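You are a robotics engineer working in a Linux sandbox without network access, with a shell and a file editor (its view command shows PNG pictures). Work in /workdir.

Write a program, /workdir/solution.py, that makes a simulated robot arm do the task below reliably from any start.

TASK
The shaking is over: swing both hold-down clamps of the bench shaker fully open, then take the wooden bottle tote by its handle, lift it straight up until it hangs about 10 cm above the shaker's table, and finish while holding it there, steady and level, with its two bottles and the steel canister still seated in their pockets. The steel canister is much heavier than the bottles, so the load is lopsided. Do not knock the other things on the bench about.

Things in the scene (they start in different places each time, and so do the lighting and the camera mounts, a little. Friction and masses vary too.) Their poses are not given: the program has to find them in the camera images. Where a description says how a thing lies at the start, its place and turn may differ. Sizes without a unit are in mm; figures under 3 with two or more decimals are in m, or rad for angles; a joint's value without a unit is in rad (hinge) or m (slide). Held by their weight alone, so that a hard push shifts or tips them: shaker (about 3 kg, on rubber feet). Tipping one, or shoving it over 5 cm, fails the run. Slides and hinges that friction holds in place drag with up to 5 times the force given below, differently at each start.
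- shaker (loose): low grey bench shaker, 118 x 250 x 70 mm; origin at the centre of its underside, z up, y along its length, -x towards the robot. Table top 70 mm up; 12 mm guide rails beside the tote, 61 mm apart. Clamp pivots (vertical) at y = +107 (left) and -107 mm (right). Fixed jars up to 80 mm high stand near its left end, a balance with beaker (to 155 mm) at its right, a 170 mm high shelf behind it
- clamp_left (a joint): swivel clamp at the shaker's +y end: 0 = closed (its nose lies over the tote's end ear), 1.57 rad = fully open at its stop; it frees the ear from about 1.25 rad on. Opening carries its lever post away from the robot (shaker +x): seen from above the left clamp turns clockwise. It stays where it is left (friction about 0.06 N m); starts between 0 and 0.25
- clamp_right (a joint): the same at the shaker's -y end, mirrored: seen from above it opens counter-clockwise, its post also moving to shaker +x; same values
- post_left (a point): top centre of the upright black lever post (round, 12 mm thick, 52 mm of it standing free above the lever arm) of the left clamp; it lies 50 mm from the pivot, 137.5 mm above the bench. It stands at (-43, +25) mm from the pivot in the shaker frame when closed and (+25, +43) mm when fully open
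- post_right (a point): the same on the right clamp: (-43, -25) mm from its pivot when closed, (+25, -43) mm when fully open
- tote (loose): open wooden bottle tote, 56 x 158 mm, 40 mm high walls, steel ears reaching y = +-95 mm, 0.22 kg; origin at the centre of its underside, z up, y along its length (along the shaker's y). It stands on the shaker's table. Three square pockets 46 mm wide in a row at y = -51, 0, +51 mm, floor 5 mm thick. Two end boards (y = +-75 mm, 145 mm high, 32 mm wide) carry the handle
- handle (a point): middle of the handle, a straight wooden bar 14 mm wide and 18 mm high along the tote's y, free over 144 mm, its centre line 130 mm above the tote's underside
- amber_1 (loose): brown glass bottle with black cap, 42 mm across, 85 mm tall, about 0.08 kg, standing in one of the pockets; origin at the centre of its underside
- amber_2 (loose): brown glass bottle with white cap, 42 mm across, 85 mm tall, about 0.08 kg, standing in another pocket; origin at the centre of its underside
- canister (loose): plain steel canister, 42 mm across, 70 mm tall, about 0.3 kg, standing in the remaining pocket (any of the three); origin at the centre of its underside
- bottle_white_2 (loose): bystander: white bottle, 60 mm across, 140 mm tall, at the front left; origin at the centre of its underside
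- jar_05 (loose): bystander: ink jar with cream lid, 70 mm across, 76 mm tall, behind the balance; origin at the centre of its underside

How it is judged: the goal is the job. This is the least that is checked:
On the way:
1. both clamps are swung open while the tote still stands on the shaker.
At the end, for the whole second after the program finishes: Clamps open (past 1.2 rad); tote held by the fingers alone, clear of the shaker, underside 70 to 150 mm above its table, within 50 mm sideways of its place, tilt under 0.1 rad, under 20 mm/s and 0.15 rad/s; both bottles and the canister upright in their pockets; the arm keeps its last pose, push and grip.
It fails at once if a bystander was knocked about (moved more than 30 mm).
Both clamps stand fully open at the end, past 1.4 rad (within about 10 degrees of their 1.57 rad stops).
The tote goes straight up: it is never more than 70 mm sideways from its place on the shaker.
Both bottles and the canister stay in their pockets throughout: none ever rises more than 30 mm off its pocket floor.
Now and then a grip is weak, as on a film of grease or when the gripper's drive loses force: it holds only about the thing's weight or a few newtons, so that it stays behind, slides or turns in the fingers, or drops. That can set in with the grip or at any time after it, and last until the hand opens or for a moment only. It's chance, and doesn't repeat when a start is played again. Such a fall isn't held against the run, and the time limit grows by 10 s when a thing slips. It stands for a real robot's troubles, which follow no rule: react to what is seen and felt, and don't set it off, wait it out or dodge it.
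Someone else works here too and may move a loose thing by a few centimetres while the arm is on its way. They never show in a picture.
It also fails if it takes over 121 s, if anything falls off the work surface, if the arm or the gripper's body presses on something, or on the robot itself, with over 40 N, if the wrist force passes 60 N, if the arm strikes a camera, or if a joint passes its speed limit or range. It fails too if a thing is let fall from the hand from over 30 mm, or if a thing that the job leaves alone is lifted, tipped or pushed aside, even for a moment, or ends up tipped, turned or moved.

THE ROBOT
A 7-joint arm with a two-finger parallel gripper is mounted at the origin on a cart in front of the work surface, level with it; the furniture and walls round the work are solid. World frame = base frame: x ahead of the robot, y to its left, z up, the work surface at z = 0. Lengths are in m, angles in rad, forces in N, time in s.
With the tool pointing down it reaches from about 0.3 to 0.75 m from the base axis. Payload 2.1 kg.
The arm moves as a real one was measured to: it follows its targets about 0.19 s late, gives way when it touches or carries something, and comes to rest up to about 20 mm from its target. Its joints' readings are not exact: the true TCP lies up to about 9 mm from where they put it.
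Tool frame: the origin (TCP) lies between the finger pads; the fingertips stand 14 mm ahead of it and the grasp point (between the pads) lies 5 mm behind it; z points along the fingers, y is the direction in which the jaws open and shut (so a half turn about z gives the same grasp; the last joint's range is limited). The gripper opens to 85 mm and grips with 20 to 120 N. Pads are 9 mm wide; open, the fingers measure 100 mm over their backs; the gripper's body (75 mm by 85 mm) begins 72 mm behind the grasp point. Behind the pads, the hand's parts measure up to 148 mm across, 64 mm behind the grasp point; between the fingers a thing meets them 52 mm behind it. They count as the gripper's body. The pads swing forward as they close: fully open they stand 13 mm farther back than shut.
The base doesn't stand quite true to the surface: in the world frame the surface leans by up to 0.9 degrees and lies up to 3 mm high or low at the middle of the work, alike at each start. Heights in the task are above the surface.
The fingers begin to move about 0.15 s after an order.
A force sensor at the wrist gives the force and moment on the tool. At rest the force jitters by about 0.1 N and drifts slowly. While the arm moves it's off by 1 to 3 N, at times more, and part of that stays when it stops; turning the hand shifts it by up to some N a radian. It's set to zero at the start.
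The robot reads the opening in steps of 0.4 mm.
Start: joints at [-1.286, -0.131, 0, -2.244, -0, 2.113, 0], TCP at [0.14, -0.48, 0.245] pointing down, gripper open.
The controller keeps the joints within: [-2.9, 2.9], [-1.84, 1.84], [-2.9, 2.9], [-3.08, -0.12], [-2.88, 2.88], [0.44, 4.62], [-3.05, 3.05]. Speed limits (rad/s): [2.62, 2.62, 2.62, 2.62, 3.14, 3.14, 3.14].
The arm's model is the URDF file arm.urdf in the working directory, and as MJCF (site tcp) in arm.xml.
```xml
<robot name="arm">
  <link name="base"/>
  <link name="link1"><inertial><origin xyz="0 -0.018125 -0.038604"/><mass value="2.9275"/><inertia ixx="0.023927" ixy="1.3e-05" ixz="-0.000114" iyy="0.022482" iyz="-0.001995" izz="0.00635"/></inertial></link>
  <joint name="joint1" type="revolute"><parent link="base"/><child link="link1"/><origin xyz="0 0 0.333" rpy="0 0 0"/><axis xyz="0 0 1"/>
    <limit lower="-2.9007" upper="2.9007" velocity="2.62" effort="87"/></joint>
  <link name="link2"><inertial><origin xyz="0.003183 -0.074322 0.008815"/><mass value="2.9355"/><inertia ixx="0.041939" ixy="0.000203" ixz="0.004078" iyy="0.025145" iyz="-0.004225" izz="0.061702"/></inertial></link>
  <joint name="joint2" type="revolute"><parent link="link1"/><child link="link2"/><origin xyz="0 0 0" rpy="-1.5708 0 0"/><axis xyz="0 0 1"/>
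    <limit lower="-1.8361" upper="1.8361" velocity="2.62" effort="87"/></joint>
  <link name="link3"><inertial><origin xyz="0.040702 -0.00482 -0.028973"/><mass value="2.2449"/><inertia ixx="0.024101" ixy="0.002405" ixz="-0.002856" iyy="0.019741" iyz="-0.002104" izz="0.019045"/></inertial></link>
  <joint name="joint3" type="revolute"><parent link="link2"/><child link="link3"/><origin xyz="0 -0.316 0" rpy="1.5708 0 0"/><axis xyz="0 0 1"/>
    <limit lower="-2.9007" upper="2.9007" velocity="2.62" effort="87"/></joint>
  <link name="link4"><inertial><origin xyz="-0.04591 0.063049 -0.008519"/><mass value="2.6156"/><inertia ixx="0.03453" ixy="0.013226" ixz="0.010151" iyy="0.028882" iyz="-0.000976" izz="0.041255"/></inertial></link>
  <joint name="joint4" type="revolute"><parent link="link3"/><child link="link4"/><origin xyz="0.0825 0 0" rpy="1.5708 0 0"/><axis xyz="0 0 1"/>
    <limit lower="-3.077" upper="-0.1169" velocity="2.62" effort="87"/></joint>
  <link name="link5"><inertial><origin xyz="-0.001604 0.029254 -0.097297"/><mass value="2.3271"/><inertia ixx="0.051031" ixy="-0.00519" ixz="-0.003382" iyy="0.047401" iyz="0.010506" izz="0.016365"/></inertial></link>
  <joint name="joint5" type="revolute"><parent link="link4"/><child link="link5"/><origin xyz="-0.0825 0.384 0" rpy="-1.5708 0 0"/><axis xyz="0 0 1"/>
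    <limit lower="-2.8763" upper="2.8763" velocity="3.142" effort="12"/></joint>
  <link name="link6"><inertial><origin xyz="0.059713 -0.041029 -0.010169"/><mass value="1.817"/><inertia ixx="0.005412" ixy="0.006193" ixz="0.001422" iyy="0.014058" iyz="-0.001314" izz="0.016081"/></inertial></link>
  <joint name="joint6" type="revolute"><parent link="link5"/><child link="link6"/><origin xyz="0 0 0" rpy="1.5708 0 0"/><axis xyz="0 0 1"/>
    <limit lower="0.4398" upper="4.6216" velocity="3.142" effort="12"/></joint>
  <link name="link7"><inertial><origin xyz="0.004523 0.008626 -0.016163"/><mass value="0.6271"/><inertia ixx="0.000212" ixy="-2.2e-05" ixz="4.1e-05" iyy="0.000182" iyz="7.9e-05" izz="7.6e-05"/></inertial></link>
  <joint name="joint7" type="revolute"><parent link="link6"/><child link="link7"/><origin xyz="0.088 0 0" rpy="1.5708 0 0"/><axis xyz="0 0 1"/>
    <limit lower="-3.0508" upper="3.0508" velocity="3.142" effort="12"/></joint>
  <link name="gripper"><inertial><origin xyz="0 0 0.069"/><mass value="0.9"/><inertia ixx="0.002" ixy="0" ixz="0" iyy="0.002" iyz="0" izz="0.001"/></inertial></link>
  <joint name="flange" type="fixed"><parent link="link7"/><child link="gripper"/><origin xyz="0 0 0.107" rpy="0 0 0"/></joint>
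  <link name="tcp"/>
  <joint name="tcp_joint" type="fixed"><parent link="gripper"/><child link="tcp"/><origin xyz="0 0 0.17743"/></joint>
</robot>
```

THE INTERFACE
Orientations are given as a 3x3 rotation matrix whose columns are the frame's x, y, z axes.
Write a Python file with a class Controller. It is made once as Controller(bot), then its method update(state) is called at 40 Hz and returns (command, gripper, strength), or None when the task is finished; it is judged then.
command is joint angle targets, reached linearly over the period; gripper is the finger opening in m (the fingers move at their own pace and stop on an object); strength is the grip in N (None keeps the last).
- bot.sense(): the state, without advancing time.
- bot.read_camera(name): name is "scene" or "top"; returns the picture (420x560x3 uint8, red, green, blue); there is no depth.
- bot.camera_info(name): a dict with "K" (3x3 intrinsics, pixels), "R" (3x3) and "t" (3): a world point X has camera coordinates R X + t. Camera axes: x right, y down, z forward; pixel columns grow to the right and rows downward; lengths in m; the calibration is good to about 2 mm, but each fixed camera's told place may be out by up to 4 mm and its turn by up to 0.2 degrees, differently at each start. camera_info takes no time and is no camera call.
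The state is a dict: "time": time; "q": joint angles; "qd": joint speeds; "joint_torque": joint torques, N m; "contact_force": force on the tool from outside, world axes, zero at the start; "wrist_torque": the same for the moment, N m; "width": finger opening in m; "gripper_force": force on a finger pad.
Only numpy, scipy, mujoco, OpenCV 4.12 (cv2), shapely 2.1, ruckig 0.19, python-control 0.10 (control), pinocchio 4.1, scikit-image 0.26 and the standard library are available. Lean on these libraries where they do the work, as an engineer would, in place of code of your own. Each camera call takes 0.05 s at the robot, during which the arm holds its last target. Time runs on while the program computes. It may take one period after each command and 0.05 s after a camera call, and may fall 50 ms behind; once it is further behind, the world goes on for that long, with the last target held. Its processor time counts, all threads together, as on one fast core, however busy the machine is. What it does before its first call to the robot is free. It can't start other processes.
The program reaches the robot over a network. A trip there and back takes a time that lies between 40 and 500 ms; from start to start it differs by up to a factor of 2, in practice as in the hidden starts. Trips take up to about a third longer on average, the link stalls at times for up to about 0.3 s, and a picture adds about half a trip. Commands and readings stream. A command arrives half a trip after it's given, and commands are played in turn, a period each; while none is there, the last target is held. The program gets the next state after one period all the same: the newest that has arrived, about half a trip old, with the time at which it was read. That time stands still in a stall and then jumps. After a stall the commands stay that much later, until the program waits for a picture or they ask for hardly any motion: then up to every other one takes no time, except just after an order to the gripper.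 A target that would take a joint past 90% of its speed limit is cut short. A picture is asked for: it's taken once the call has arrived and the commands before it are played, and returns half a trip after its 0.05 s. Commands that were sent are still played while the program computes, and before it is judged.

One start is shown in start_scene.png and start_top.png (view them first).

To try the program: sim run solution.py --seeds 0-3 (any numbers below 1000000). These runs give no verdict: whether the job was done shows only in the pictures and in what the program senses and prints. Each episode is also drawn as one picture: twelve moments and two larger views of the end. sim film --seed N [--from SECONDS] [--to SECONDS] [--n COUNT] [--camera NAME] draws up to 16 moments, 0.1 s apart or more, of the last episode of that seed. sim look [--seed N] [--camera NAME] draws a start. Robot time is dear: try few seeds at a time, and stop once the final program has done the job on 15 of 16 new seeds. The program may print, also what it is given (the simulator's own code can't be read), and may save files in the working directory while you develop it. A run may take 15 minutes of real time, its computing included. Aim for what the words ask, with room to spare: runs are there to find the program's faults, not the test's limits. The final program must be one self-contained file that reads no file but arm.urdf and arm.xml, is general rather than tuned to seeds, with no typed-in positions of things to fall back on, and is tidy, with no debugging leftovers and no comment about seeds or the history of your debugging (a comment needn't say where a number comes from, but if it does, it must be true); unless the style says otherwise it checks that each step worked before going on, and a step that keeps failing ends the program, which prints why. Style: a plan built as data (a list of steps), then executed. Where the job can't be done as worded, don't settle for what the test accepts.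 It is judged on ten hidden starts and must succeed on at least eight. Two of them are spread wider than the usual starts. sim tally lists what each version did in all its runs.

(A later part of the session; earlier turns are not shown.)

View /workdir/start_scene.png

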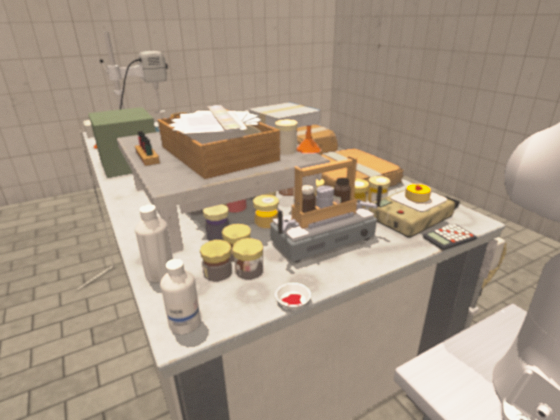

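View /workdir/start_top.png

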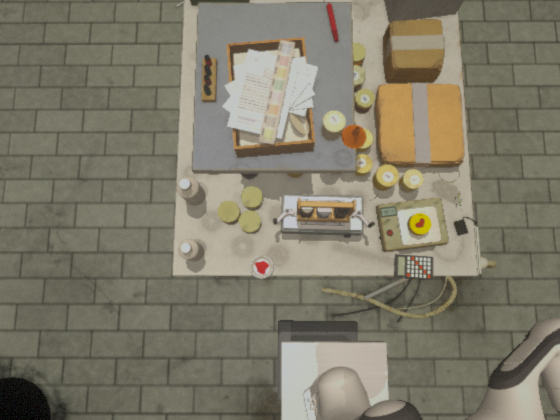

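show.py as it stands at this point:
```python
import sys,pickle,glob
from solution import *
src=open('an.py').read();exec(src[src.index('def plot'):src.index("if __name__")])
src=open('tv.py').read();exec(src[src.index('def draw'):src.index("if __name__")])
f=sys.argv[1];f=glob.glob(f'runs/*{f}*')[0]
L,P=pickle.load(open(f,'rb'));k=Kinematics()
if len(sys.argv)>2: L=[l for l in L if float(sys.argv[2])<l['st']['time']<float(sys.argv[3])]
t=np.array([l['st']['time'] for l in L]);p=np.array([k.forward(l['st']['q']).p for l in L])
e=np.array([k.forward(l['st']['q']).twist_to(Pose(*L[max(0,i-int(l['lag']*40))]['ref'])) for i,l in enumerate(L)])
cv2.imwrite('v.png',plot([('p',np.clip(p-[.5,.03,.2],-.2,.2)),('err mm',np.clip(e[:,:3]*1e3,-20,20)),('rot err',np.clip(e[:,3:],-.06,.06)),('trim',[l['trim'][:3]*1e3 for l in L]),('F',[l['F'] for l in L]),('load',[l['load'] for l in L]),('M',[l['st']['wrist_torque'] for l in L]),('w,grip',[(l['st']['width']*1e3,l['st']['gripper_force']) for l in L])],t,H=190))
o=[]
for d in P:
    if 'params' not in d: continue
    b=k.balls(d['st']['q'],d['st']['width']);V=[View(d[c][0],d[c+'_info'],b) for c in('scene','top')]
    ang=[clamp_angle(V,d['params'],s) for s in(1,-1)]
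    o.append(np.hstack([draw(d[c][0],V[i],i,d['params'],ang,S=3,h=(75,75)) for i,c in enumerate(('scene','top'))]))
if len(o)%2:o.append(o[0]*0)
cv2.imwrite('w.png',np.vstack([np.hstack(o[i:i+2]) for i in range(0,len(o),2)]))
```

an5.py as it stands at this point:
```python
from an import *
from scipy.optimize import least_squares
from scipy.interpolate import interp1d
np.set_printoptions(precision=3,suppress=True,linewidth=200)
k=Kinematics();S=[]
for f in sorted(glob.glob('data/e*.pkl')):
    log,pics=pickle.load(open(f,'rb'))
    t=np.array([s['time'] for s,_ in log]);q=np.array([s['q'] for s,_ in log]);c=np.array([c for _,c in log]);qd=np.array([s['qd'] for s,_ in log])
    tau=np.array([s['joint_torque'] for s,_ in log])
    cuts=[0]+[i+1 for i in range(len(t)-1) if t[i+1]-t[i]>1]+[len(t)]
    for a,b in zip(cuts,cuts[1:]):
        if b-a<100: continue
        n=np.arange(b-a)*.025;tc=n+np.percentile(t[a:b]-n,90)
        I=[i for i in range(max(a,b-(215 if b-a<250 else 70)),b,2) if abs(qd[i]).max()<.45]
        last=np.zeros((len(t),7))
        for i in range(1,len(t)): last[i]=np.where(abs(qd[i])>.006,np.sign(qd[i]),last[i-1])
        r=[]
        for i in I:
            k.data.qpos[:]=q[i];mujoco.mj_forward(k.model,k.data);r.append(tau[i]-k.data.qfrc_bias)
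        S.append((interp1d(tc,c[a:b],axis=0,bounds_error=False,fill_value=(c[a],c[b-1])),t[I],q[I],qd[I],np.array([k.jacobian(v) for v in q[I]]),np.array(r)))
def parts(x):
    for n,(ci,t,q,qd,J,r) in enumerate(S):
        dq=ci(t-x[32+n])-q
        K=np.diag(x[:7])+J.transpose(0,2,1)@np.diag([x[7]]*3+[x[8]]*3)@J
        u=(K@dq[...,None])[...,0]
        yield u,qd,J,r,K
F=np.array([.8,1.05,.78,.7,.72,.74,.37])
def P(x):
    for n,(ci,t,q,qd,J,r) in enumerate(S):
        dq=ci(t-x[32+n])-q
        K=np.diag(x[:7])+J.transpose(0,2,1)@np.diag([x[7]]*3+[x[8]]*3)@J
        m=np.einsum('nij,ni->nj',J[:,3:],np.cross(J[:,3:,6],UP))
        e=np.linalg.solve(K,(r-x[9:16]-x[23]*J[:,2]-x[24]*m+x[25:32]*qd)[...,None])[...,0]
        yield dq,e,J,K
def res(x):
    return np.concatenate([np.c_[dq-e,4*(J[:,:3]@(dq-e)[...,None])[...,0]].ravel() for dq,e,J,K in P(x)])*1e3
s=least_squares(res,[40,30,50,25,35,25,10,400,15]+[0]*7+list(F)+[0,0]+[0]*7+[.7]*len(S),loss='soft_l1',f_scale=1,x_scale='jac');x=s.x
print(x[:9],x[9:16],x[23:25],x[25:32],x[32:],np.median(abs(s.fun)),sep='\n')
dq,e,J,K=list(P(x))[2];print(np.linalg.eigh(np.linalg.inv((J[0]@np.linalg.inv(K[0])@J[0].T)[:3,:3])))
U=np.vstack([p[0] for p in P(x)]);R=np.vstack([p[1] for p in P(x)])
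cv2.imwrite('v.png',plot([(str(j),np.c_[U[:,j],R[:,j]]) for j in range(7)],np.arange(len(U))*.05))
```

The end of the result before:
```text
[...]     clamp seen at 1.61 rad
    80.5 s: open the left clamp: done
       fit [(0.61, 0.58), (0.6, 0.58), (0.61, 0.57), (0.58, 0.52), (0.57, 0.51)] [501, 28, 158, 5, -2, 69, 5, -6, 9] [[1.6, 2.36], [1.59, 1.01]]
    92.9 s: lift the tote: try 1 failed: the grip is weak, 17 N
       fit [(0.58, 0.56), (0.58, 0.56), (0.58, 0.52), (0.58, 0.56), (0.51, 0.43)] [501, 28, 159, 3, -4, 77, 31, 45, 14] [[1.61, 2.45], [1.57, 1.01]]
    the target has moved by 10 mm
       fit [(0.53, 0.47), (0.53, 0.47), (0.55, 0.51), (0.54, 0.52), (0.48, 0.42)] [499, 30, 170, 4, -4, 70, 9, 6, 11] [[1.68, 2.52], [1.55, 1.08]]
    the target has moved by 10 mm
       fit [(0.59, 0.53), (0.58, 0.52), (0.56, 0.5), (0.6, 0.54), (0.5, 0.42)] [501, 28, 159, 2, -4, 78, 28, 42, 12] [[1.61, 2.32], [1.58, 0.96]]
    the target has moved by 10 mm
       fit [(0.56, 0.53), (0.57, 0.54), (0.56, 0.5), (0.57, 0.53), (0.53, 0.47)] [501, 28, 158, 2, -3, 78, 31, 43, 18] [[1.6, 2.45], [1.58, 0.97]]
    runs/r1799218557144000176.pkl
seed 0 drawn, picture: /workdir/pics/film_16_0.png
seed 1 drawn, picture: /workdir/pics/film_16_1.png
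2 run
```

```bash
cd /workdir; python show.py 902083; mv v.png v0.png; mv w.png w0.png; python show.py 000176 25 100
```

View /workdir/v0.png

View /workdir/w0.png

View /workdir/v.png

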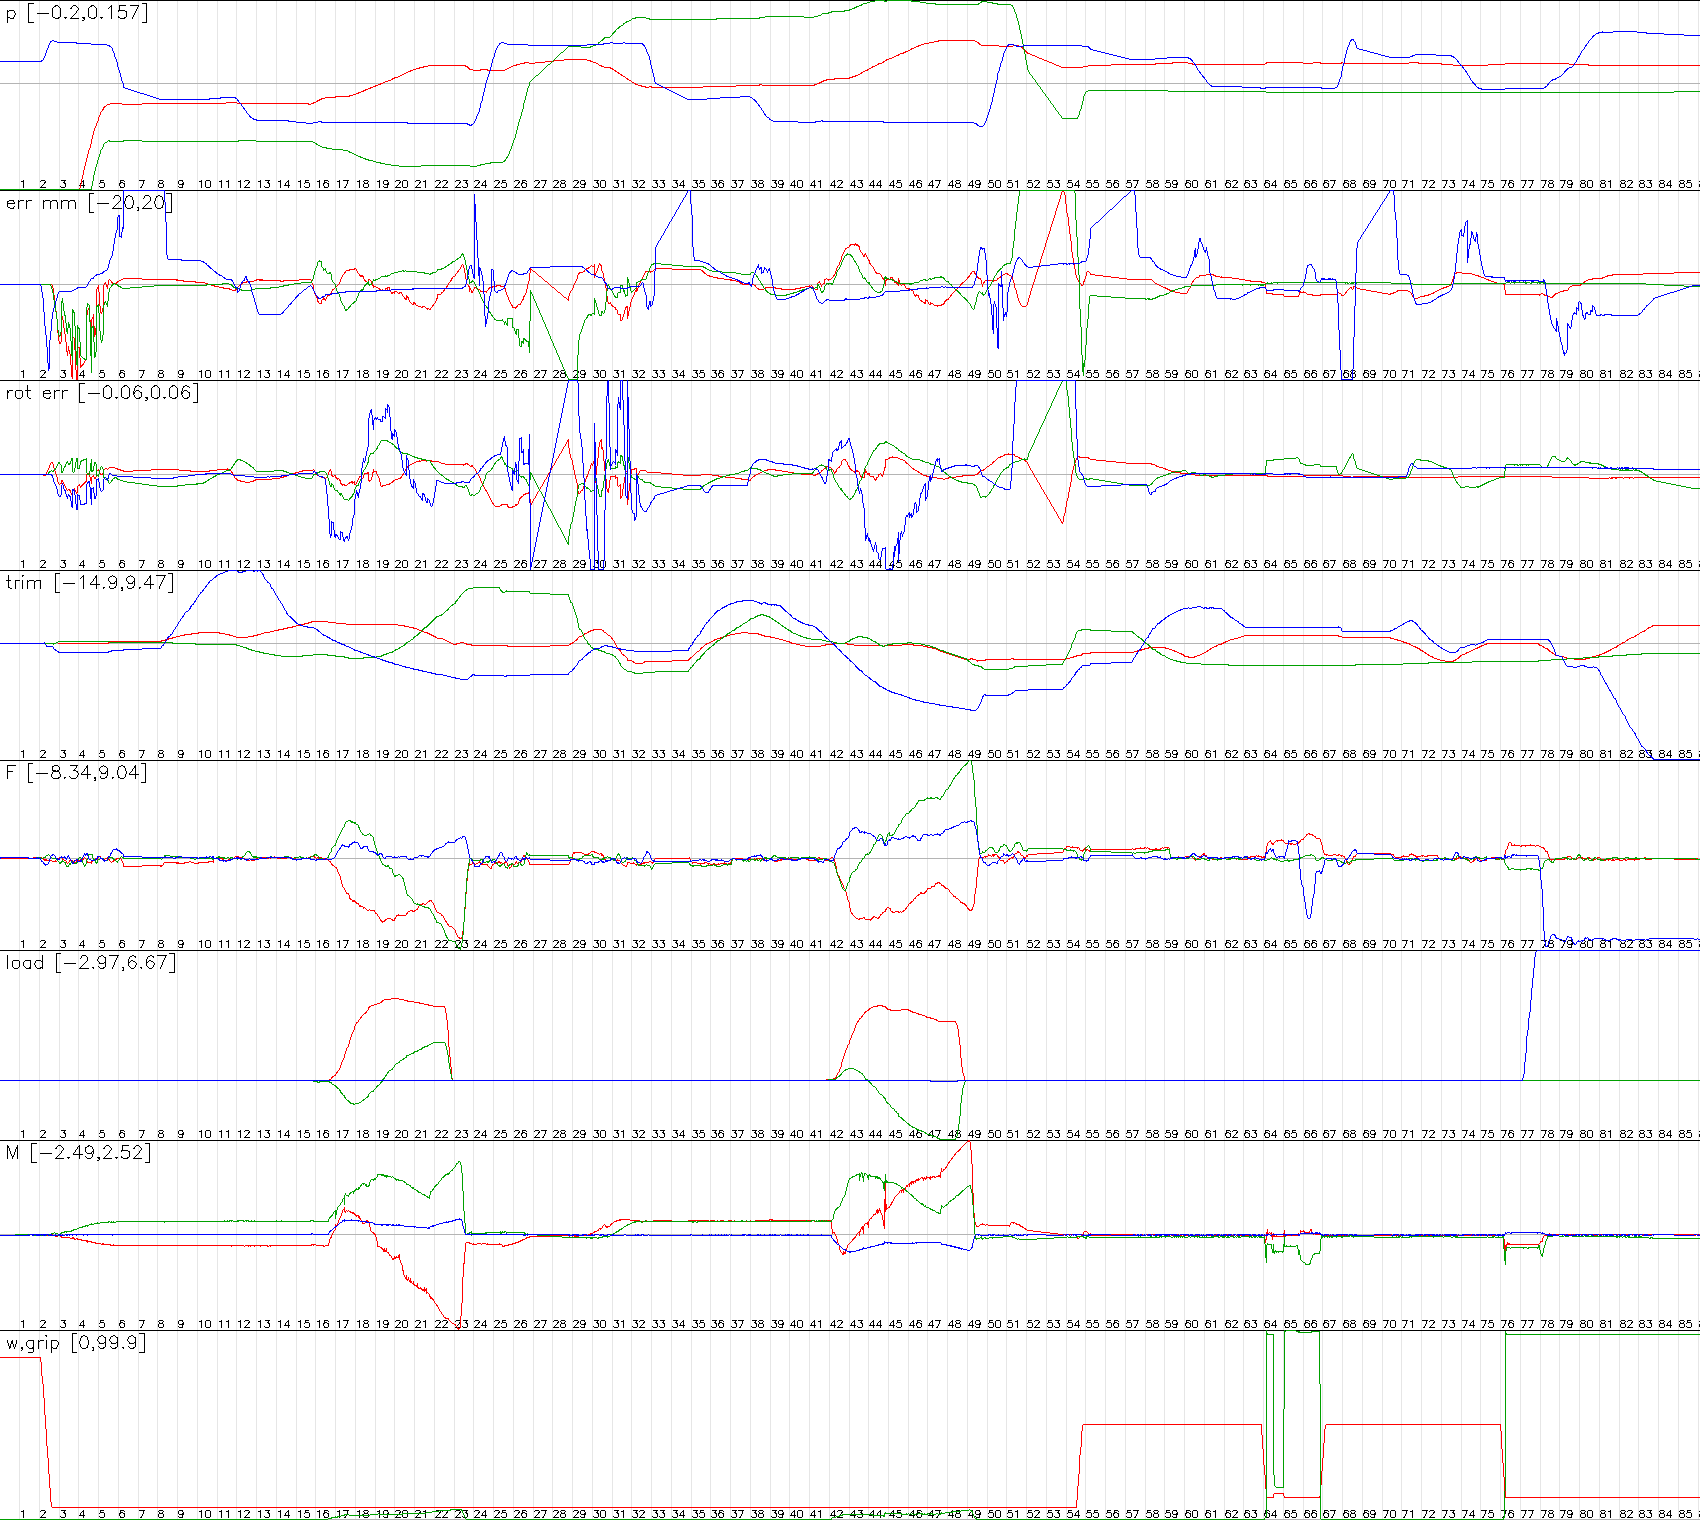

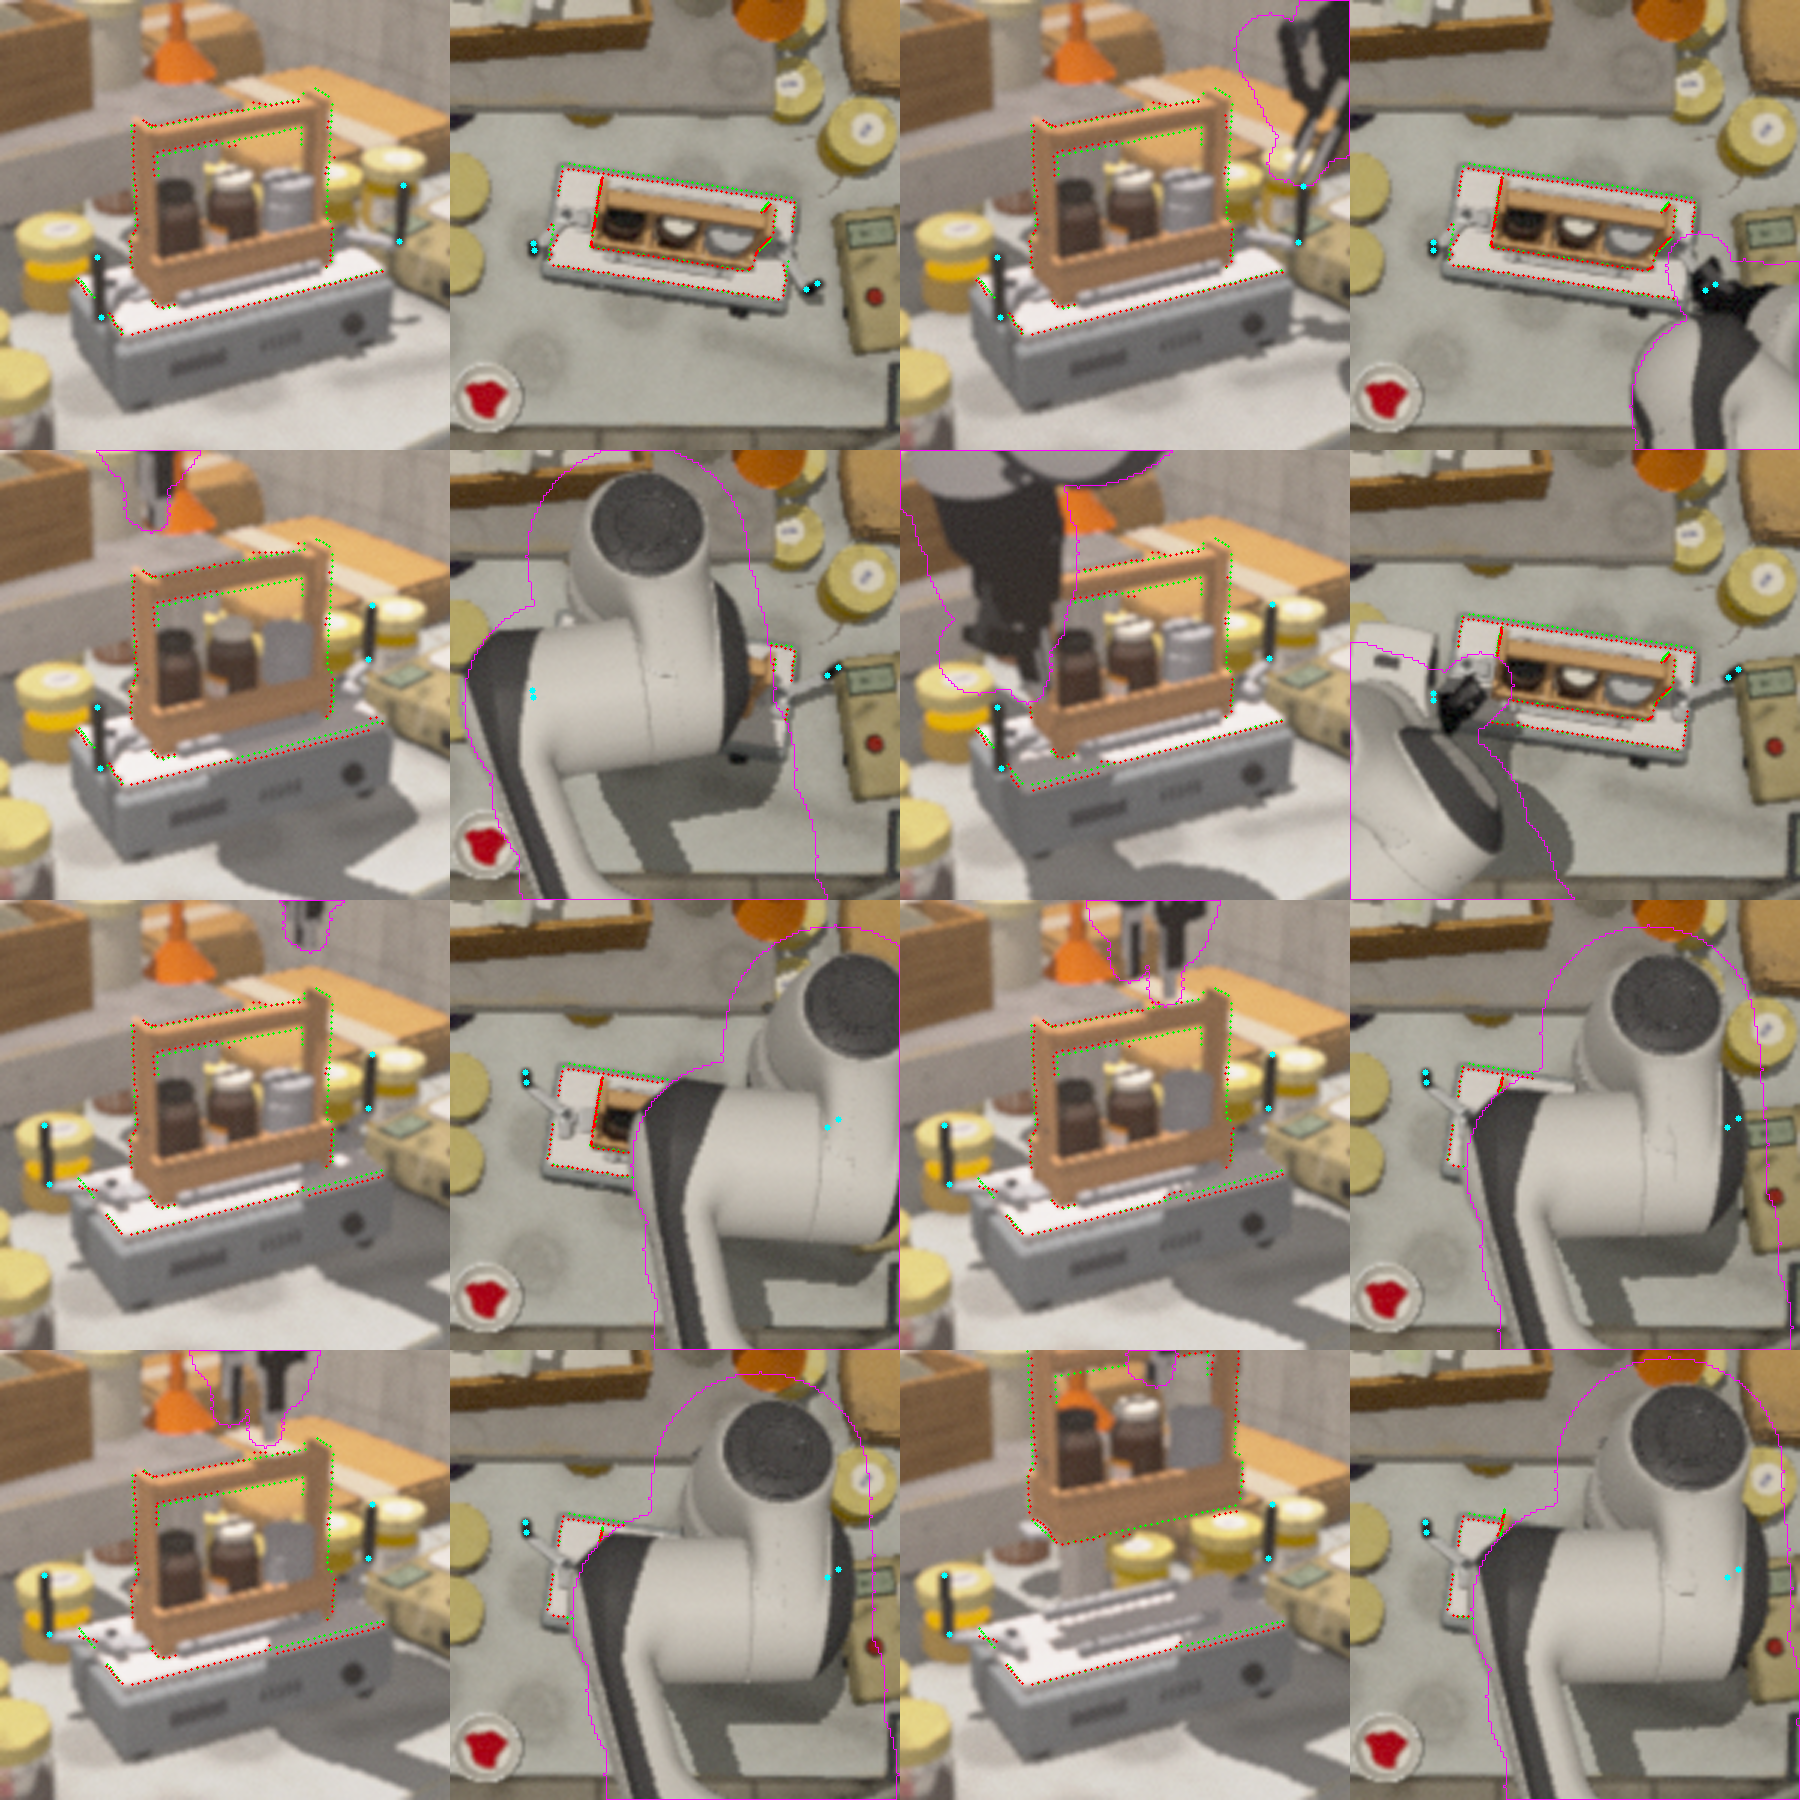

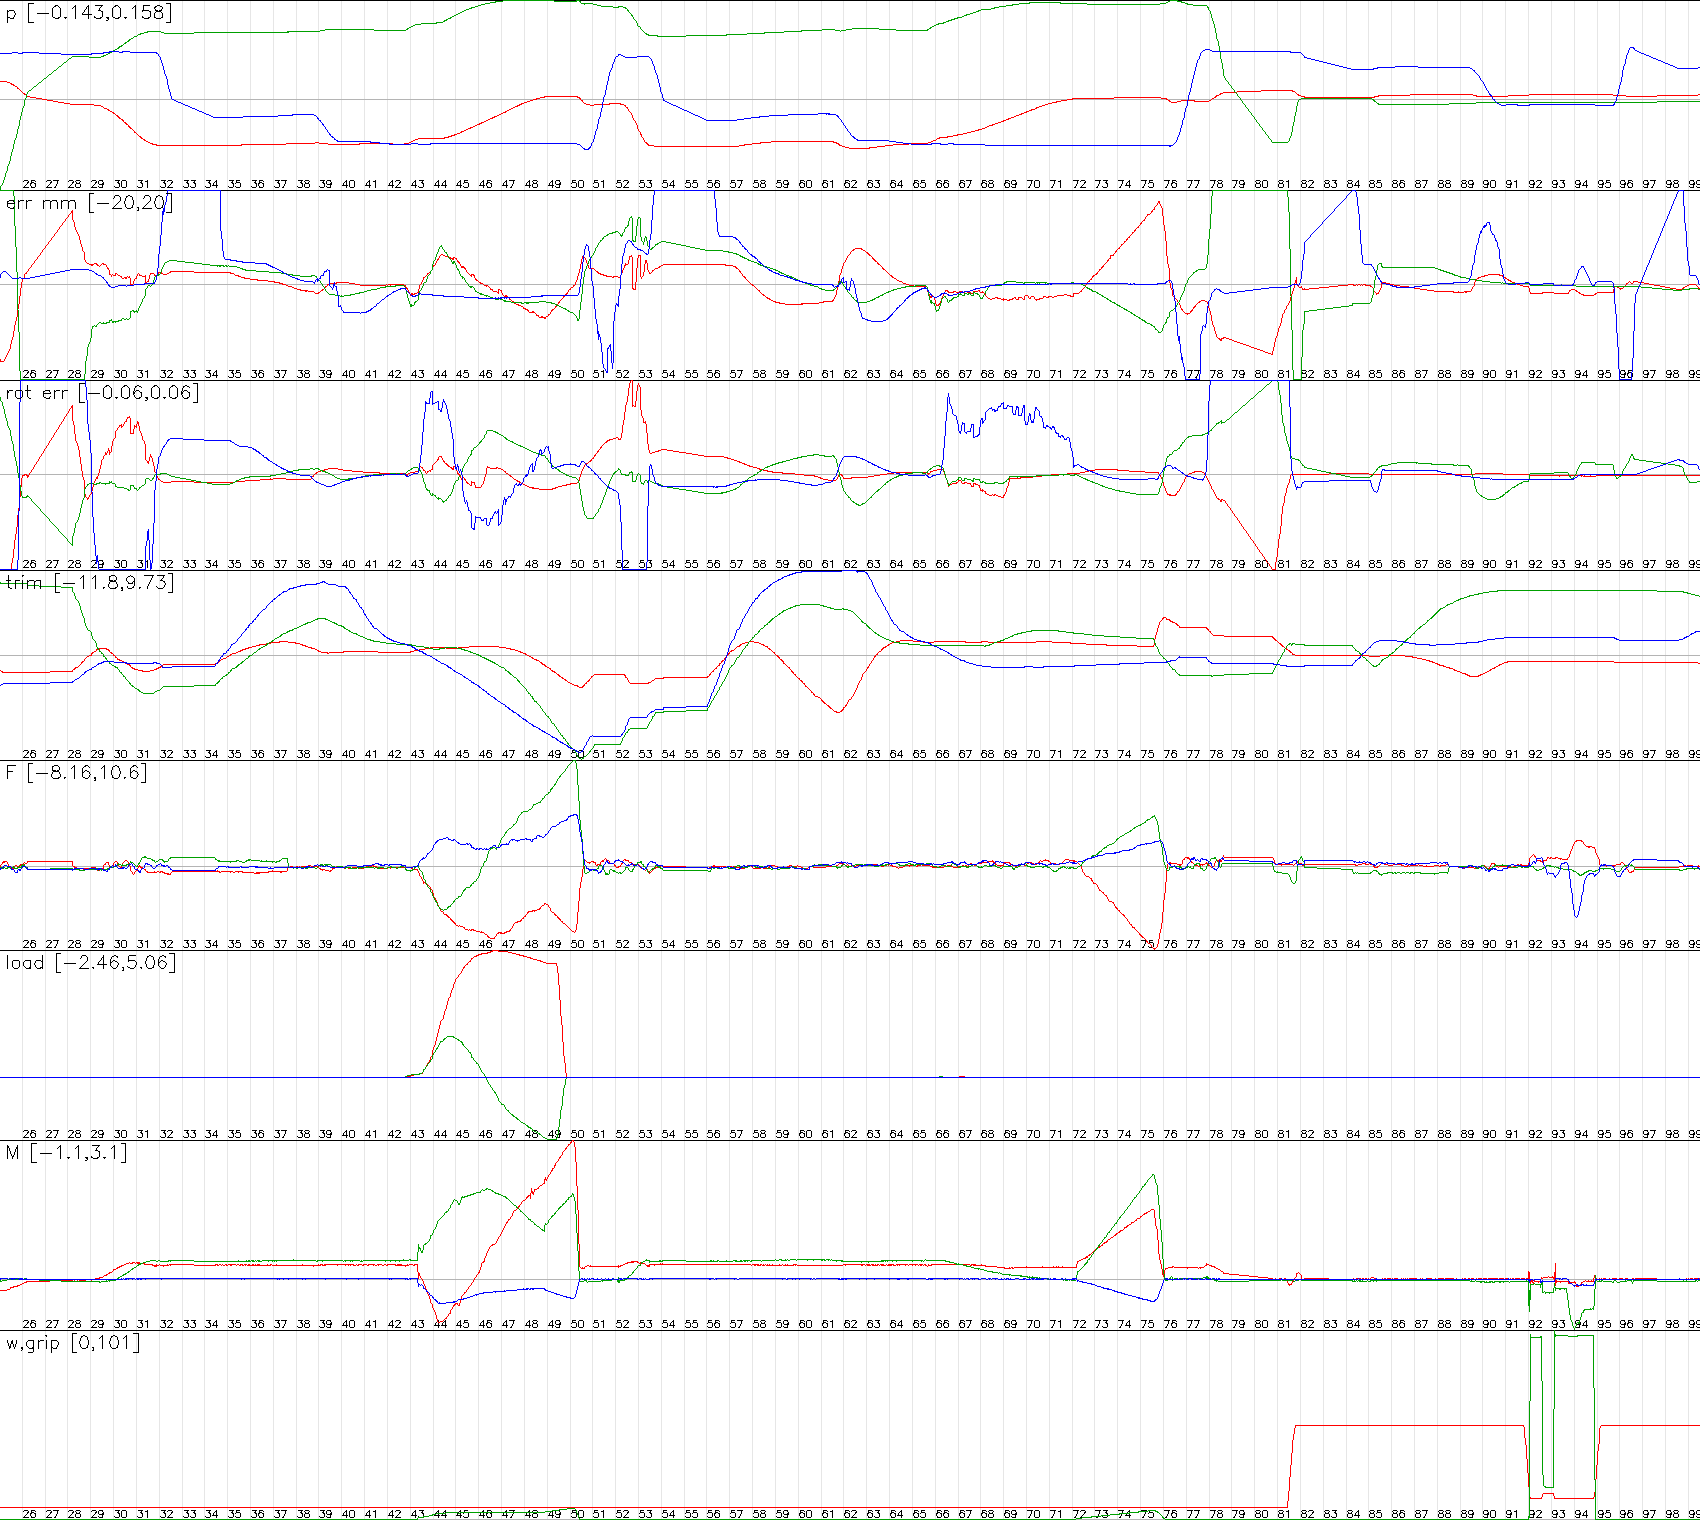

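```bash
cd /workdir; cp solution.py sol_v1.py; cat > an6.py <<'E'
from sol_v1 import *
import pickle,glob
from scipy.optimize import least_squares
from scipy.interpolate import interp1d
src=open('an.py').read();exec(src[src.index('def plot'):src.index("if __name__")])
np.set_printoptions(precision=3,suppress=True,linewidth=200)
k=Kinematics();S=[]
for f in sorted(glob.glob('runs/*.pkl'))[:2]:
    L,_=pickle.load(open(f,'rb'));a=Arm(L[0]['st']);c=[]
    for l in L:
        a.reference=Pose(*l['ref']);a.trim=l['trim'];a.load=l['load'];c.append(a.command()[0])
    c=np.array(c);G=lambda n:np.array([l['st'][n] for l in L]);t,q,qd,tau=G('time'),G('q'),G('qd'),G('joint_torque')
    cuts=[0]+[i+1 for i in range(len(t)-1) if t[i+1]-t[i]>1]+[len(t)]
    for a,b in zip(cuts,cuts[1:]):
        if b-a<200: continue
        n=np.arange(b-a)*.025;tc=n+np.percentile(t[a:b]-n,90)
        I=[i for i in range(a+30,b,3) if abs(qd[i-8:i+8,:6]).max()<.12]
        if len(I)<5: continue
        r=[]
        for i in I:
            k.data.qpos[:]=q[i];mujoco.mj_forward(k.model,k.data);r.append(tau[i]-k.data.qfrc_bias)
        S.append((interp1d(tc,c[a:b],axis=0,bounds_error=False,fill_value=(c[a],c[b-1])),t[I],q[I],qd[I],np.array([k.jacobian(v) for v in q[I]]),np.array(r),G('contact_force')[I]))
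def P(x):
    for n,(ci,t,q,qd,J,r,F) in enumerate(S):
        dq=ci(t-x[32+n])-q
        K=np.diag(x[:7])+J.transpose(0,2,1)@np.diag([x[7]]*3+[x[8]]*3)@J
        m=np.einsum('nij,ni->nj',J[:,3:],np.cross(J[:,3:,6],UP))
        e=np.linalg.solve(K,(r-x[9:16]-x[23]*J[:,2]-x[24]*m)[...,None])[...,0]+x[25]*qd
        yield dq,e,J,K
def res(x):
    return np.concatenate([np.c_[dq-e,4*(J[:,:3]@(dq-e)[...,None])[...,0]].ravel() for dq,e,J,K in P(x)])*1e3
s=least_squares(res,[40,30,50,25,35,25,10,400,15]+[0]*7+[0]*7+[0,0]+[.15]*7+[.6]*len(S),loss='soft_l1',f_scale=1,x_scale='jac');x=s.x
print(x[:9],x[9:16],x[23:26],x[32:],np.median(abs(s.fun)),sep='\n')
dq,e,J,K=list(P(x))[2];print(np.linalg.eigh(np.linalg.inv((J[0]@np.linalg.inv(K[0])@J[0].T)[:3,:3])))
U=np.vstack([p[0] for p in P(x)]);R=np.vstack([p[1] for p in P(x)])
cv2.imwrite('v.png',plot([(str(j),np.c_[U[:,j],R[:,j]]) for j in range(7)],np.arange(len(U))*.05))
# friction and bias as the controller sees them
A=[];B=[]
for (ci,t,q,qd,J,r,F),(dq,e,_,K) in zip(S,P(x)):
    u=(K@(e-x[25]*qd)[...,None])[...,0]+np.einsum('nij,ni->nj',J[:,:3],F)
    A.append(np.dstack([u,qd,J[:,2]]))
A=np.vstack(A)
for j in range(7):
    p,m=A[A[:,j,1]>.008,j],A[A[:,j,1]<-.008,j]
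    if len(p) and len(m): print(j,len(p),len(m),'f',(np.median(p[:,0])-np.median(m[:,0]))/2,'b',(np.median(p[:,0])+np.median(m[:,0]))/2,'Jz',A[:,j,2].mean(),p[:,0].std(),m[:,0].std())
E
python an6.py; cp v.png v0.png; python show.py 000176
```

View /workdir/v0.png

View /workdir/w.png

```text
[ 51.317  39.887  53.043  28.041  42.741  28.657  13.651 361.056  11.463]
[-0.443  0.417 -0.429 -0.426 -0.084 -0.399  0.035]
[-0.158 -1.847  0.129]
[0.637 0.647 0.591 0.623 0.687 0.692 0.696 0.652 0.625]
1.4137843507504881
EighResult(eigenvalues=array([448.236, 460.246, 739.165]), eigenvectors=array([[-0.52 , -0.029, -0.854],
       [-0.015,  1.   , -0.025],
       [-0.854,  0.001,  0.52 ]]))
0 92 167 f 0.8112348034088086 b 0.42705919334753517 Jz 0.0 0.3742601591167525 0.2780875497243356
1 457 59 f 1.1073225652549028 b -2.221820068326274 Jz -0.5072613935074701 0.24491108021512273 0.3959916700074882
3 393 85 f 0.6716101148619985 b 2.081357950360581 Jz 0.4283259919216566 0.3498112385766239 0.4081280113991416
4 180 194 f 0.8892804165769926 b -0.11532954909466542 Jz -0.005800545329518736 0.23008572079574285 0.3475033879085447
5 206 368 f 0.7387526337051491 b 0.7221715617745366 Jz 0.07729757855545495 0.2539715101637224 0.2423426205103015
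6 262 185 f 0.3730285782932471 b -0.04177229959843773 Jz 6.59101320683634e-20 0.02927764616044367 0.03958502389008923
```

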